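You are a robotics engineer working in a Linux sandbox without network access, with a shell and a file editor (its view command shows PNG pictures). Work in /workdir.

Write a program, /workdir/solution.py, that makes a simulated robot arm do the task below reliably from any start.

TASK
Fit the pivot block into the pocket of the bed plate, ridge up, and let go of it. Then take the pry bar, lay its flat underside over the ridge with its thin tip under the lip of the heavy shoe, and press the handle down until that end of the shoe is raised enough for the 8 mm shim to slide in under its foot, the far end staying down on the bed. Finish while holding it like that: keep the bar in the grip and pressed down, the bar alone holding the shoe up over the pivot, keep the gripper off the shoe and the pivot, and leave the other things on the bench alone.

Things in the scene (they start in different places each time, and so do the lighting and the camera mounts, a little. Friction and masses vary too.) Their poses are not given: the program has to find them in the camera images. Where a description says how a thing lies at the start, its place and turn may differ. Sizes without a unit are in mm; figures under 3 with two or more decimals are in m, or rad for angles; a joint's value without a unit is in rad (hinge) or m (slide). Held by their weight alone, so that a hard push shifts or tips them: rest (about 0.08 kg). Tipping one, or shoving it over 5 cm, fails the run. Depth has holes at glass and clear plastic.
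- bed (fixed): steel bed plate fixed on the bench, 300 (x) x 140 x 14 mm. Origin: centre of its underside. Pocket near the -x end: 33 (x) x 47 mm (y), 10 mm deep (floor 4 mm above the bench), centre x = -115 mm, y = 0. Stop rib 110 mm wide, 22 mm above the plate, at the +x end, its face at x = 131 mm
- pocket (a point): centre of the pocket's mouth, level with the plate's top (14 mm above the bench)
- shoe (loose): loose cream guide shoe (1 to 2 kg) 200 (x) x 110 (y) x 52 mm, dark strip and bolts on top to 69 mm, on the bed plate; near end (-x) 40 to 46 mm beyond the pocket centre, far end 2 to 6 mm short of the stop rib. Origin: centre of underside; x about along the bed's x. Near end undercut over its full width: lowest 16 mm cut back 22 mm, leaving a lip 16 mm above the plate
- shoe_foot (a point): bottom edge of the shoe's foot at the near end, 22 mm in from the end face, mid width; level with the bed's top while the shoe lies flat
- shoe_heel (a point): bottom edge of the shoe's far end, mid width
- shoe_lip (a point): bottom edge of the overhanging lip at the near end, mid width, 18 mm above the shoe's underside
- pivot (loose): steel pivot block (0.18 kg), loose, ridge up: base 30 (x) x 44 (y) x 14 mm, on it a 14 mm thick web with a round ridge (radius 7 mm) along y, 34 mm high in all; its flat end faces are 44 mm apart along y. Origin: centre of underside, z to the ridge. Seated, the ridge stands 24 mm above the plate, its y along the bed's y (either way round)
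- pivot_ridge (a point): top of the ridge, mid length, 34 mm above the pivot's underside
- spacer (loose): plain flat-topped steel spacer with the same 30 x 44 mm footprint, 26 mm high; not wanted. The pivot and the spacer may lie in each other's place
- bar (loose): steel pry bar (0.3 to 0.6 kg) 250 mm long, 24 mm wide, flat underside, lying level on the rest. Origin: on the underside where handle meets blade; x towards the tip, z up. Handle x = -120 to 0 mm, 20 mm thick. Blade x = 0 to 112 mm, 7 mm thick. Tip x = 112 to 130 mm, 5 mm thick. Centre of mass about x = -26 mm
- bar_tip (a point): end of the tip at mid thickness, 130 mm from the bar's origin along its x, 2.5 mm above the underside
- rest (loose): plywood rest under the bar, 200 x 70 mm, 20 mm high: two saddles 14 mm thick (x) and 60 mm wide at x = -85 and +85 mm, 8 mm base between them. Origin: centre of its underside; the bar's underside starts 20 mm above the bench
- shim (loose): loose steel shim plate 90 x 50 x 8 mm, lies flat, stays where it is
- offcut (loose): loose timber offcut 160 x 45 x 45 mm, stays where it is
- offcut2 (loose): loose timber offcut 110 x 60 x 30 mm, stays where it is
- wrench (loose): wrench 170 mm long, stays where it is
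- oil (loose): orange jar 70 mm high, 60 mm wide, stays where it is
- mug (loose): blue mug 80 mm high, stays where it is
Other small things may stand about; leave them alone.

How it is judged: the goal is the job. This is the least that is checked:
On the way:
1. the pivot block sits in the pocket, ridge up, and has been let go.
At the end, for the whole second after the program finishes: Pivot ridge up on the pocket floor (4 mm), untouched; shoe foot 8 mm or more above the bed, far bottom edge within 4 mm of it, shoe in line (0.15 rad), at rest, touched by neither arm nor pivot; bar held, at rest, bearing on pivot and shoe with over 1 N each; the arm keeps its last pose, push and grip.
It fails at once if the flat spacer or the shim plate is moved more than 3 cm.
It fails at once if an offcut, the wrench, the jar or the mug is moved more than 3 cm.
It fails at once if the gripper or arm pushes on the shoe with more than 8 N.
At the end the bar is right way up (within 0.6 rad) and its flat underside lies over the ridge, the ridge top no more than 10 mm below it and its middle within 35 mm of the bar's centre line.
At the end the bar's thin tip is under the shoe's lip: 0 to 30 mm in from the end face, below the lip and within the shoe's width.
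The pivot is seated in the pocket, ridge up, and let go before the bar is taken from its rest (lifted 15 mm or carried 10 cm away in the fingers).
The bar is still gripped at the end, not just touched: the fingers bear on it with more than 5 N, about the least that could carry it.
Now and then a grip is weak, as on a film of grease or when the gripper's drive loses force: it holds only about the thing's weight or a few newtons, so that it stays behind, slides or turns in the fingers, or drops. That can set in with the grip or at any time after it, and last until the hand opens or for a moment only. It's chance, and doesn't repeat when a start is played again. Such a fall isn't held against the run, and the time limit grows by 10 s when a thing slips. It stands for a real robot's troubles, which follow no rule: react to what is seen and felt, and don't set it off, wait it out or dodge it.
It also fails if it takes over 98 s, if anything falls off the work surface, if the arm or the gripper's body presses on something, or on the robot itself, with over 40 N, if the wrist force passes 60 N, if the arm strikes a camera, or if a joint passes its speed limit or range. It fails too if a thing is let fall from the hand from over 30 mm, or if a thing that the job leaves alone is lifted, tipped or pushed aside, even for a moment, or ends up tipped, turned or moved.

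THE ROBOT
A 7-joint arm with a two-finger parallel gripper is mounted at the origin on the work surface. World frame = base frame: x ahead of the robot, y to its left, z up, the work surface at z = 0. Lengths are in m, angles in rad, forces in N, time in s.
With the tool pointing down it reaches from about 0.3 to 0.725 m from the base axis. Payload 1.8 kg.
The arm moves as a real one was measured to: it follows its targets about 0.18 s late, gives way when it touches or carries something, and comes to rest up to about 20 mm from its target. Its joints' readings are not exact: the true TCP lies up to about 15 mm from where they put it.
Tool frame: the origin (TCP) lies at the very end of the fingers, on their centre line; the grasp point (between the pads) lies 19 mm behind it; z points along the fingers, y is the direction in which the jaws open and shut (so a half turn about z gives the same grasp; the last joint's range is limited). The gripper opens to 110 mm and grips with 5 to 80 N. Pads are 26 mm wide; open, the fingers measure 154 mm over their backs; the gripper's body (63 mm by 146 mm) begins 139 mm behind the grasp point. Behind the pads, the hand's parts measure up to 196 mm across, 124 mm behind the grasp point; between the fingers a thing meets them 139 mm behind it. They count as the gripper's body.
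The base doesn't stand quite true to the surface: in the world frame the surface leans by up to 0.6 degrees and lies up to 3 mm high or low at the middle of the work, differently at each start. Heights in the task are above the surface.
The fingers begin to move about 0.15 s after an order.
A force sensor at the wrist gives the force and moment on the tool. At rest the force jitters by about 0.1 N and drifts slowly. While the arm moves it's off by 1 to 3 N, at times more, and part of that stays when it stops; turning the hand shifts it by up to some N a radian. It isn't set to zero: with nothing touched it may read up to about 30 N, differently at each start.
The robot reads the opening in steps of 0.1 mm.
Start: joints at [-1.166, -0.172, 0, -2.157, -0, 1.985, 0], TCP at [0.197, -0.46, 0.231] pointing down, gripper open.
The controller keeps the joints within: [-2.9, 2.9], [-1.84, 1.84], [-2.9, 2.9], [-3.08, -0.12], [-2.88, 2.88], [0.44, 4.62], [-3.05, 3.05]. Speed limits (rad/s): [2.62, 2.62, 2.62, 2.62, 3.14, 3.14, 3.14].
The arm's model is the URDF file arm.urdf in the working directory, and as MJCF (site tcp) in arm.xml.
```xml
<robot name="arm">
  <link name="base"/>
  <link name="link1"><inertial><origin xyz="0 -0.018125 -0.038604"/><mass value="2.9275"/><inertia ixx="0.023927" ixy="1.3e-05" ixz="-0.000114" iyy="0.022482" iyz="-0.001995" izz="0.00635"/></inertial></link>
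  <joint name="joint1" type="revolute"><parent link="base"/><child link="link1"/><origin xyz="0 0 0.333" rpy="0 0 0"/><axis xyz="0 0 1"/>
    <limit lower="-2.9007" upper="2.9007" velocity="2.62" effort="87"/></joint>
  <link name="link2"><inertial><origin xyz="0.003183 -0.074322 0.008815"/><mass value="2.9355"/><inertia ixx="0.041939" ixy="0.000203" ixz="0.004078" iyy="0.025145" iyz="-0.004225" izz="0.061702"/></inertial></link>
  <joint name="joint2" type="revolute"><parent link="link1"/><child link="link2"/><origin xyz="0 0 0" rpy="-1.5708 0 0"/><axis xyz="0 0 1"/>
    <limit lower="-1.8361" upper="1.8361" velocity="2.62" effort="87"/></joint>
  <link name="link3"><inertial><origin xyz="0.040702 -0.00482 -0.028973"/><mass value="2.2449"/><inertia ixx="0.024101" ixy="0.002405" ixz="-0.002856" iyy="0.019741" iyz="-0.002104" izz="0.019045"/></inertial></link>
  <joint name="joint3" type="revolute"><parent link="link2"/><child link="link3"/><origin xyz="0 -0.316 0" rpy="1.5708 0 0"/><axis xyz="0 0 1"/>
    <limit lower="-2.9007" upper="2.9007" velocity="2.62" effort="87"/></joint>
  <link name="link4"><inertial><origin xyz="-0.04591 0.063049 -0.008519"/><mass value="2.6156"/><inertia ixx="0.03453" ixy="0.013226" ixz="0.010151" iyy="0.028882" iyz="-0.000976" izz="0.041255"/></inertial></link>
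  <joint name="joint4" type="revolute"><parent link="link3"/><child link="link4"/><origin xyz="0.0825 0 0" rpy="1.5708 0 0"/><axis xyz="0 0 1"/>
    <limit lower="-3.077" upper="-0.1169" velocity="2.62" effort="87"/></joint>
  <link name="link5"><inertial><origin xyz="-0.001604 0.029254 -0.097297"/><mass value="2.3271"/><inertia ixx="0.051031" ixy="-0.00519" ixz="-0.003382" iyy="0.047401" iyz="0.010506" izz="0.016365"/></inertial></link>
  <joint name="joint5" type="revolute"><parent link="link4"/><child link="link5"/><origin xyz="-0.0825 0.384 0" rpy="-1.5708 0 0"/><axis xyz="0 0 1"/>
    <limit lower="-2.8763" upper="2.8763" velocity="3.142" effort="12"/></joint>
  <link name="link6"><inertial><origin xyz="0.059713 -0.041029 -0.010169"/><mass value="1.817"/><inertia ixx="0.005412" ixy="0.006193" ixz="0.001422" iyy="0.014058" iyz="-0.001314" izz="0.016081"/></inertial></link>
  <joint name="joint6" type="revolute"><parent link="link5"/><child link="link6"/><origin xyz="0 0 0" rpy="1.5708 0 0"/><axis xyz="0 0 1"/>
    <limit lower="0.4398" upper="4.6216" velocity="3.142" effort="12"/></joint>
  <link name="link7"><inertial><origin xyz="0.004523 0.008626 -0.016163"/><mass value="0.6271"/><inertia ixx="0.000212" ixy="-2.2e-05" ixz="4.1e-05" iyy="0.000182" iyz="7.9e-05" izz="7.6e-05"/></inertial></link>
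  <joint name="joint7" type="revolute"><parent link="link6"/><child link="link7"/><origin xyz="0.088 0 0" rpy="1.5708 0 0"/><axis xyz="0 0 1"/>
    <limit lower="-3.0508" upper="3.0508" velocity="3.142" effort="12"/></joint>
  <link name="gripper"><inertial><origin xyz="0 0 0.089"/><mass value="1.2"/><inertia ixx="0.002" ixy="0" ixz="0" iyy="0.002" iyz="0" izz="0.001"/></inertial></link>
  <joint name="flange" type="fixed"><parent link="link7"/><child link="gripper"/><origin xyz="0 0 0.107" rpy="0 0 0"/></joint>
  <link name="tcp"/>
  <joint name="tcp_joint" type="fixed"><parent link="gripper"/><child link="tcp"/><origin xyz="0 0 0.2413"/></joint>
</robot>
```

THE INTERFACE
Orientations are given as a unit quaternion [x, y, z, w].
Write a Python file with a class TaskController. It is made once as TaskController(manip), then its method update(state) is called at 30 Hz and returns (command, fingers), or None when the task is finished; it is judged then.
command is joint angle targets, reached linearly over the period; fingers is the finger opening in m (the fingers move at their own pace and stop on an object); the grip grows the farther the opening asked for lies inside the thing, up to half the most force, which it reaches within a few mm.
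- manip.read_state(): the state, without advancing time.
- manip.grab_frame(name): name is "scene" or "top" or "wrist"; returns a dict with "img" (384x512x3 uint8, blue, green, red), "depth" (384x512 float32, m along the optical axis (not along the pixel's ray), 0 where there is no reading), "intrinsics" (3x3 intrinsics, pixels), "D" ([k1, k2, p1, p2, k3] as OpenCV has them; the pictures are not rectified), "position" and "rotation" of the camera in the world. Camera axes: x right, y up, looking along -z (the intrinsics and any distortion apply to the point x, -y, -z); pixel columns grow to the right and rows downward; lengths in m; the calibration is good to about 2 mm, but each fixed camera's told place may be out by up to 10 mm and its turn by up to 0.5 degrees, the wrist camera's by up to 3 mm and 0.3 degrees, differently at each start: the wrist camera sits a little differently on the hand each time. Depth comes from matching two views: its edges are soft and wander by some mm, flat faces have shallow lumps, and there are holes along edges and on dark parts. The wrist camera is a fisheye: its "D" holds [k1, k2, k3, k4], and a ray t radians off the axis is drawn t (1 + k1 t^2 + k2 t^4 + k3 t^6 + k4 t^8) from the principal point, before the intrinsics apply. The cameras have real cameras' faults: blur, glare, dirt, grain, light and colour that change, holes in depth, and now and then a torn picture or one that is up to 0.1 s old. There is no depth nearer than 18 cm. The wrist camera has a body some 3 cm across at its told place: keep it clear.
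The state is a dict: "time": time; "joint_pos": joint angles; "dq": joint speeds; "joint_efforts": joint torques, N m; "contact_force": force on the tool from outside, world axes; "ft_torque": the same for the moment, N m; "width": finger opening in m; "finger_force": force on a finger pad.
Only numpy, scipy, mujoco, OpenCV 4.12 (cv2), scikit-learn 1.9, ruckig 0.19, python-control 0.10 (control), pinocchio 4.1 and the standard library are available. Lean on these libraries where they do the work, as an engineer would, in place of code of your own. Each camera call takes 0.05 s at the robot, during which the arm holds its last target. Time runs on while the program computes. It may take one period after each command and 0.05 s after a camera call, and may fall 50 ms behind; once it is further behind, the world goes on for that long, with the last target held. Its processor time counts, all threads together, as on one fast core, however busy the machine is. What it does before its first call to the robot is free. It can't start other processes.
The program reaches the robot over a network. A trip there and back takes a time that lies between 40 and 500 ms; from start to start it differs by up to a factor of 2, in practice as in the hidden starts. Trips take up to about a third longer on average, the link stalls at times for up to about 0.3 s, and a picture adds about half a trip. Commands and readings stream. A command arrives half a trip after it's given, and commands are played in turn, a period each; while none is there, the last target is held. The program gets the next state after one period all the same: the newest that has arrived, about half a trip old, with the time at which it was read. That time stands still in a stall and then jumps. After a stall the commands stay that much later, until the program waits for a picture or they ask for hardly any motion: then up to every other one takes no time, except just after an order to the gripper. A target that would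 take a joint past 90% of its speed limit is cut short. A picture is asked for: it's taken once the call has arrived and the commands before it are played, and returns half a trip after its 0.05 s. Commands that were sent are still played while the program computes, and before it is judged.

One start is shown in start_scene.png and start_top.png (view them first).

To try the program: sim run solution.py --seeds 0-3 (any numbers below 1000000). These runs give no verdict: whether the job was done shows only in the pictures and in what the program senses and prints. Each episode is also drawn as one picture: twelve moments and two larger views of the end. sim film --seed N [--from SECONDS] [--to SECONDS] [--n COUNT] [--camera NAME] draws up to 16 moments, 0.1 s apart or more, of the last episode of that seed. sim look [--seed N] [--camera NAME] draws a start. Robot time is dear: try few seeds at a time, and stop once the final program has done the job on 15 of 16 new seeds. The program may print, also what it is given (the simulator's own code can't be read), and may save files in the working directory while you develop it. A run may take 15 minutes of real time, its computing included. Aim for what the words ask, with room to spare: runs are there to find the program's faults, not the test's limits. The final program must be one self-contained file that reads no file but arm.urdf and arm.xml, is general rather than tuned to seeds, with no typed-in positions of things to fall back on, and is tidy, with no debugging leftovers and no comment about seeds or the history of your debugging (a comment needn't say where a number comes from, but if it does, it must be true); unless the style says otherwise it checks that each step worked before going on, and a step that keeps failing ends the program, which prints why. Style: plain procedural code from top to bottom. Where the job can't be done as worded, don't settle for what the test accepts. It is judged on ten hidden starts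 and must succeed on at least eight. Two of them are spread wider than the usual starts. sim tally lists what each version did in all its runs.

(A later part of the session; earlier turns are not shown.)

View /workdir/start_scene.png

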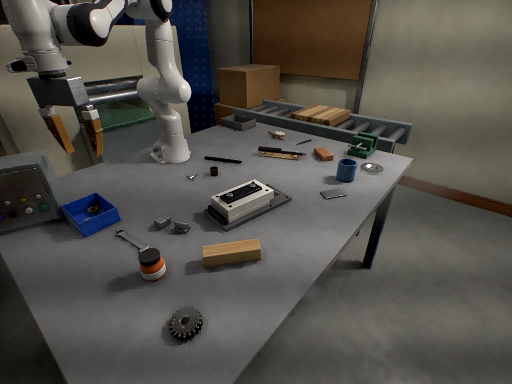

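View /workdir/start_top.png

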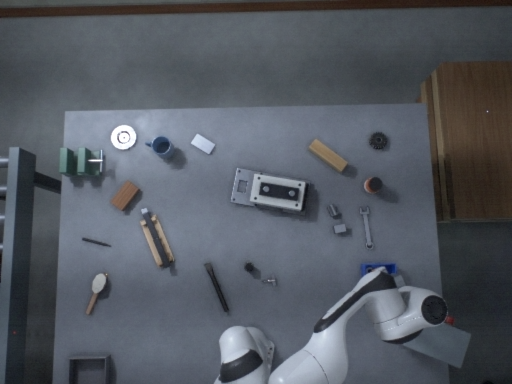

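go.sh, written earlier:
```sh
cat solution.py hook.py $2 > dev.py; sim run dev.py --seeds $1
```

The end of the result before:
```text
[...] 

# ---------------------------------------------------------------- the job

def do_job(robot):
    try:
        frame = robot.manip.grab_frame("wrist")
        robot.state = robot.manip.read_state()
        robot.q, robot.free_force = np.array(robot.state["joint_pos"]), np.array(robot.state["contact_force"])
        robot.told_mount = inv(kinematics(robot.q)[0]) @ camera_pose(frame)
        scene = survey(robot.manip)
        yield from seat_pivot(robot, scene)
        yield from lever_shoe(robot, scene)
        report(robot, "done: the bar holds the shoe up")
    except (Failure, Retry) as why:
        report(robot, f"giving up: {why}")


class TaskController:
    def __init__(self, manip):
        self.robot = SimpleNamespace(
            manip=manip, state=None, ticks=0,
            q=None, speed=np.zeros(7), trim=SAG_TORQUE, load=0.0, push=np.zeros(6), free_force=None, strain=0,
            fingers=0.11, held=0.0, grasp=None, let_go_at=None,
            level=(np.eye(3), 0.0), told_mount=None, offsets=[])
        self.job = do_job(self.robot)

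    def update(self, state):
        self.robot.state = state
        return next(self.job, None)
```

```bash
cd /workdir; sim run solution.py --seeds 100-107 > a.txt; grep -v "printed:\|picked up" a.txt | sed 's/peaks (forces.*limit)://'
```

```text
seed 100: ran (45.87 s, 4.0 s of it while the program computed)
   {'wrist_N': 6.38, 'joint_speed': 0.54}
     20.6 s  pivot seated and let go, -0.1 mm from the pocket's floor
     39.3 s  tip 11.8 mm under the lip
     42.9 s  foot 14.6 mm up, tip 15.0 mm in, bar -0.6 mm from the ridge, hand pressing 0.5 N, grip 40 N
     44.4 s  done: the bar holds the shoe up
seed 101: ran (51.25 s, 4.03 s of it while the program computed)
   {'wrist_N': 6.45, 'joint_speed': 0.51}
      8.0 s  pivot: the grip is only 10 N
     28.8 s  pivot seated and let go, -0.2 mm from the pocket's floor
     45.3 s  tip 12.5 mm under the lip
     48.8 s  foot 13.1 mm up, tip 16.4 mm in, bar -0.3 mm from the ridge, hand pressing 2.2 N, grip 40 N
     49.8 s  done: the bar holds the shoe up
seed 102: ran (51.52 s, 3.77 s of it while the program computed)
   {'wrist_N': 5.61, 'joint_speed': 0.57}
     28.2 s  pivot seated and let go, +0.4 mm from the pocket's floor
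     45.7 s  tip 12.8 mm under the lip
     49.1 s  foot 14.2 mm up, tip 16.5 mm in, bar -0.1 mm from the ridge, hand pressing 2.4 N, grip 40 N
     50.1 s  done: the bar holds the shoe up
seed 103: ran (54.06 s, 3.96 s of it while the program computed)
   {'wrist_N': 5.83, 'joint_speed': 0.58}
      9.1 s  pivot: the grip is only 16 N
     31.7 s  pivot seated and let go, +0.2 mm from the pocket's floor
     48.0 s  tip 10.5 mm under the lip
     51.5 s  foot 13.8 mm up, tip 16.6 mm in, bar -0.6 mm from the ridge, hand pressing 1.0 N, grip 40 N
     52.6 s  done: the bar holds the shoe up
seed 104: ran (89.27 s, 5.98 s of it while the program computed)
   {'wrist_N': 5.46, 'joint_speed': 0.5}
      6.9 s  pivot: the grip is only 23 N
     26.9 s  the pivot is caught on the rim; feeling for the pocket
     36.5 s  pivot: it has shifted too far in the fingers
     64.9 s  pivot seated and let go, +0.2 mm from the pocket's floor
     83.0 s  tip 11.3 mm under the lip
     86.7 s  foot 14.1 mm up, tip 17.4 mm in, bar -0.5 mm from the ridge, hand pressing 1.0 N, grip 40 N
     87.8 s  done: the bar holds the shoe up
seed 105: ran (43.2 s, 3.85 s of it while the program computed)
   {'wrist_N': 5.89, 'joint_speed': 0.5}
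     20.6 s  pivot seated and let go, +0.1 mm from the pocket's floor
     37.2 s  tip 12.4 mm under the lip
     40.9 s  foot 14.3 mm up, tip 17.7 mm in, bar -0.5 mm from the ridge, hand pressing 1.6 N, grip 40 N
     41.7 s  done: the bar holds the shoe up
seed 106: ran (42.84 s, 3.2 s of it while the program computed)
   {'wrist_N': 5.71, 'joint_speed': 0.4}
     21.3 s  pivot seated and let go, -0.3 mm from the pocket's floor
     36.8 s  tip 12.5 mm under the lip
     40.3 s  foot 16.0 mm up, tip 18.5 mm in, bar -0.5 mm from the ridge, hand pressing 1.9 N, grip 40 N
     41.3 s  done: the bar holds the shoe up
seed 107: ran (41.21 s, 3.75 s of it while the program computed)
   {'wrist_N': 5.15, 'joint_speed': 0.46}
     20.3 s  pivot seated and let go, -0.3 mm from the pocket's floor
     35.2 s  tip 12.4 mm under the lip
     38.8 s  foot 13.3 mm up, tip 14.6 mm in, bar -0.5 mm from the ridge, hand pressing 1.1 N, grip 40 N
     39.8 s  done: the bar holds the shoe up
seed 100 drawn, picture: /workdir/pics/film_47_100.png
seed 101 drawn, picture: /workdir/pics/film_47_101.png
seed 102 drawn, picture: /workdir/pics/film_47_102.png
seed 103 drawn, picture: /workdir/pics/film_47_103.png
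seed 104 drawn, picture: /workdir/pics/film_47_104.png
seed 105 drawn, picture: /workdir/pics/film_47_105.png
seed 106 drawn, picture: /workdir/pics/film_47_106.png
seed 107 drawn, picture: /workdir/pics/film_47_107.png
8 run
```

```bash
cd /workdir; grep -A14 "^seed 104: ran" a.txt; sim film --seed 104 --from 24 --to 37 --n 12 --camera wrist;  sim film --seed 104 --from 5.6 --to 7.4 --n 8 --camera wrist; rm -f data/run_*; sh go.sh 101,102,103,104 > o.txt; grep -v "fit \[" o.txt | grep -v "look " 
```

```text
seed 104: ran (89.27 s, 5.98 s of it while the program computed)
  peaks (forces smoothed over 0.04 s; joint_speed as a share of its limit): {'wrist_N': 5.46, 'joint_speed': 0.5}
  printed:
      6.9 s  pivot: the grip is only 23 N
     14.0 s  pivot picked up
     26.9 s  the pivot is caught on the rim; feeling for the pocket
     36.5 s  pivot: it has shifted too far in the fingers
     50.2 s  pivot picked up
     64.9 s  pivot seated and let go, +0.2 mm from the pocket's floor
     72.8 s  bar picked up
     83.0 s  tip 11.3 mm under the lip
     86.7 s  foot 14.1 mm up, tip 17.4 mm in, bar -0.5 mm from the ridge, hand pressing 1.0 N, grip 40 N
     87.8 s  done: the bar holds the shoe up
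seed 105: ran (43.2 s, 3.85 s of it while the program computed)
  peaks (forces smoothed over 0.04 s; joint_speed as a share of its limit): {'wrist_N': 5.89, 'joint_speed': 0.5}
picture: /workdir/pics/part_2_104.png
picture: /workdir/pics/part_3_104.png
seed 101: ran (44.65 s, 4.07 s of it while the program computed)
  peaks (forces smoothed over 0.04 s; joint_speed as a share of its limit): {'wrist_N': 6.51, 'joint_speed': 0.47}
  printed:
      9.2 s  pivot picked up
     22.0 s  pivot seated and let go, -0.5 mm from the pocket's floor
     29.4 s  bar picked up
     38.5 s  tip 11.4 mm under the lip
     42.0 s  foot 14.2 mm up, tip 15.8 mm in, bar -0.3 mm from the ridge, hand pressing 1.3 N, grip 40 N
     43.2 s  done: the bar holds the shoe up
    data/run_300946.pkl
seed 102: ran (51.22 s, 4.11 s of it while the program computed)
  peaks (forces smoothed over 0.04 s; joint_speed as a share of its limit): {'wrist_N': 5.52, 'joint_speed': 0.57}
  printed:
     12.0 s  pivot picked up
     27.4 s  pivot seated and let go, +0.2 mm from the pocket's floor
     34.6 s  bar picked up
     45.2 s  tip 12.8 mm under the lip
     48.8 s  foot 14.1 mm up, tip 16.7 mm in, bar -0.2 mm from the ridge, hand pressing 3.1 N, grip 40 N
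     49.8 s  done: the bar holds the shoe up
    data/run_314785.pkl
seed 103: ran (46.24 s, 3.92 s of it while the program computed)
  peaks (forces smoothed over 0.04 s; joint_speed as a share of its limit): {'wrist_N': 5.82, 'joint_speed': 0.48}
  printed:
      9.9 s  pivot picked up
     23.8 s  pivot seated and let go, +0.3 mm from the pocket's floor
     31.7 s  bar picked up
     40.2 s  tip 11.7 mm under the lip
     43.7 s  foot 14.4 mm up, tip 16.1 mm in, bar -0.5 mm from the ridge, hand pressing 0.7 N, grip 40 N
     44.8 s  done: the bar holds the shoe up
    data/run_315826.pkl
seed 104: ran (47.7 s, 4.41 s of it while the program computed)
  peaks (forces smoothed over 0.04 s; joint_speed as a share of its limit): {'wrist_N': 5.54, 'joint_speed': 0.55}
  printed:
      7.8 s  pivot picked up
     23.8 s  pivot seated and let go, -0.5 mm from the pocket's floor
     31.5 s  bar picked up
     41.4 s  tip 11.4 mm under the lip
     45.1 s  foot 14.1 mm up, tip 17.6 mm in, bar -0.3 mm from the ridge, hand pressing 1.0 N, grip 40 N
     46.2 s  done: the bar holds the shoe up
    data/run_344481.pkl
seed 101 drawn, picture: /workdir/pics/film_51_101.png
seed 102 drawn, picture: /workdir/pics/film_51_102.png
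seed 103 drawn, picture: /workdir/pics/film_51_103.png
seed 104 drawn, picture: /workdir/pics/film_51_104.png
4 run
```

View /workdir/pics/part_2_104.png

```bash
cd /workdir; sed -n '/^seed 104: ran/,/seated/p' o.txt; python - <<'E'
import pickle,glob,numpy as np
for fn in sorted(glob.glob('data/run_*')):
    log,fr,top=pickle.load(open(fn,'rb'))
    i=[k for k,l in enumerate(log) if l[0]['finger_force']>1][0]
    print(fn,[(round(l[0]['width']*1e3,1),round(l[0]['finger_force'])) for l in log[i-1:i+16]])
E
```

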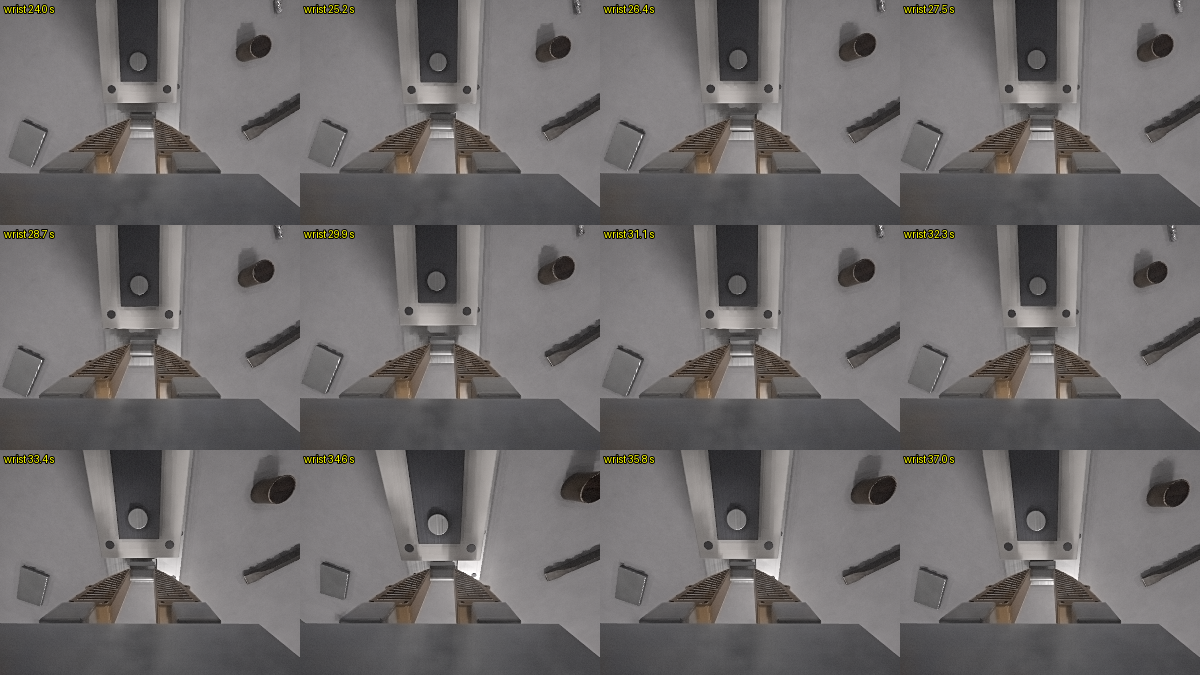

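```text
seed 104: ran (47.7 s, 4.41 s of it while the program computed)
  peaks (forces smoothed over 0.04 s; joint_speed as a share of its limit): {'wrist_N': 5.54, 'joint_speed': 0.55}
  printed:
          look 0 t=3.1 referr [-0.2  1.2  0.1] F [ 1.2 -5.9  6.3] ff 0 w 110.0
             fit ['pivot'] 0.83 [-1.1  1.6 -0.9] [-1.7  0.2  0.3]
             fit ['pivot'] 0.83 [ 0. -0.  0.] [0. 0. 0.]
          look 1 t=5.2 referr [ 0.2 -0.6  0.1] F [ 1.3 -5.8  6.4] ff 0 w 62.0
             fit ['pivot'] 0.93 [-0.4 -0.7  0.9] [1.1 0.2 1.2]
          look 2 t=7.8 referr [0.6 0.8 1.1] F [ 1.7 -6.1  4.4] ff 40 w 41.4
             fit ['pivot'] 0.93 [-0.4  0.   0.6] [-0.  -0.4 -0. ]
      7.8 s  pivot picked up
          look 3 t=13.9 referr [-0.8 -0.8 -0.7] F [ 1.6 -5.4  4.3] ff 40 w 41.4
             fit ['bed', 'shoe'] 0.93 [ 2.6 -1.3  0. ] [-0.1  0.   0. ]
             fit ['pivot'] 0.92 [-0.1 -0.  -0.3] [ 0.   0.6 -0. ]
          look 4 t=17.0 referr [ 0.8 -0.7  0.3] F [ 1.4 -5.7  4.5] ff 40 w 41.4
             fit ['pivot'] 0.91 [0.9 0.  0.6] [ 0.  -2.8  0. ]
             fit ['bed', 'shoe'] 0.94 [-0.7 -0.3  0. ] [0.3 0.  0. ]
          look 5 t=18.3 referr [ 0.7 -0.7 -0.6] F [ 1.3 -5.8  4.5] ff 40 w 41.4
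             fit ['pivot'] 0.93 [-0.5 -0.  -0.5] [-0.1  2.  -0. ]
             fit ['bed', 'shoe'] 0.93 [-0.2 -0.3  0. ] [-0.1  0.   0. ]
          look 6 t=19.7 referr [-0.6  0.4  0.3] F [ 1.5 -5.9  4.4] ff 40 w 41.4
             fit ['pivot'] 0.93 [-0.3 -0.  -0.1] [-0.1  1.  -0. ]
             fit ['bed', 'shoe'] 0.94 [-0.1  0.2  0. ] [0.2 0.  0. ]
          look 7 t=21.8 referr [-0.7 -0.1 -0.2] F [ 1.3 -5.8  5.6] ff 40 w 41.4
             fit ['pivot'] 0.94 [0.2 0.  0.7] [-0.  -1.1  0. ]
          look 8 t=23.8 referr [-0.1  1.5  0.1] F [ 1.7 -5.5  6.4] ff 0 w 110.0
             fit ['bed', 'shoe'] 0.94 [ 2.7 -1.1  0. ] [-0.2  0.   0. ]
             fit ['pivot'] 0.87 [ 1.3 -0.6 -0.5] [-0.4 -1.1  0.1]
     23.8 s  pivot seated and let go, -0.5 mm from the pocket's floor
data/run_300946.pkl [(44.6, 1), (41.7, 25), (41.4, 40), (41.4, 40), (41.4, 40), (41.4, 40), (41.4, 40), (41.4, 40), (41.4, 40), (41.4, 40), (41.4, 40), (41.4, 40), (41.4, 40), (41.4, 40), (41.4, 40), (41.4, 40), (41.4, 40)]
data/run_314785.pkl [(45.8, 0), (42.7, 12), (41.7, 40), (41.7, 40), (41.7, 40), (41.7, 40), (41.7, 40), (41.7, 40), (41.7, 40), (41.7, 40), (41.7, 40), (41.7, 40), (41.7, 40), (41.7, 40), (41.7, 40), (41.7, 40), (41.7, 40)]
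data/run_315826.pkl [(46.4, 0), (43.2, 5), (41.4, 40), (41.4, 40), (41.4, 40), (41.4, 40), (41.4, 40), (41.4, 40), (41.4, 40), (41.4, 40), (41.4, 40), (41.4, 40), (41.4, 40), (41.4, 40), (41.4, 40), (41.4, 40), (41.4, 40)]
data/run_344481.pkl [(46.4, 0), (43.2, 5), (41.4, 40), (41.4, 40), (41.4, 40), (41.4, 40), (41.4, 40), (41.4, 40), (41.4, 40), (41.4, 40), (41.4, 40), (41.4, 40), (41.4, 40), (41.4, 40), (41.4, 40), (41.4, 40), (41.4, 40)]
```

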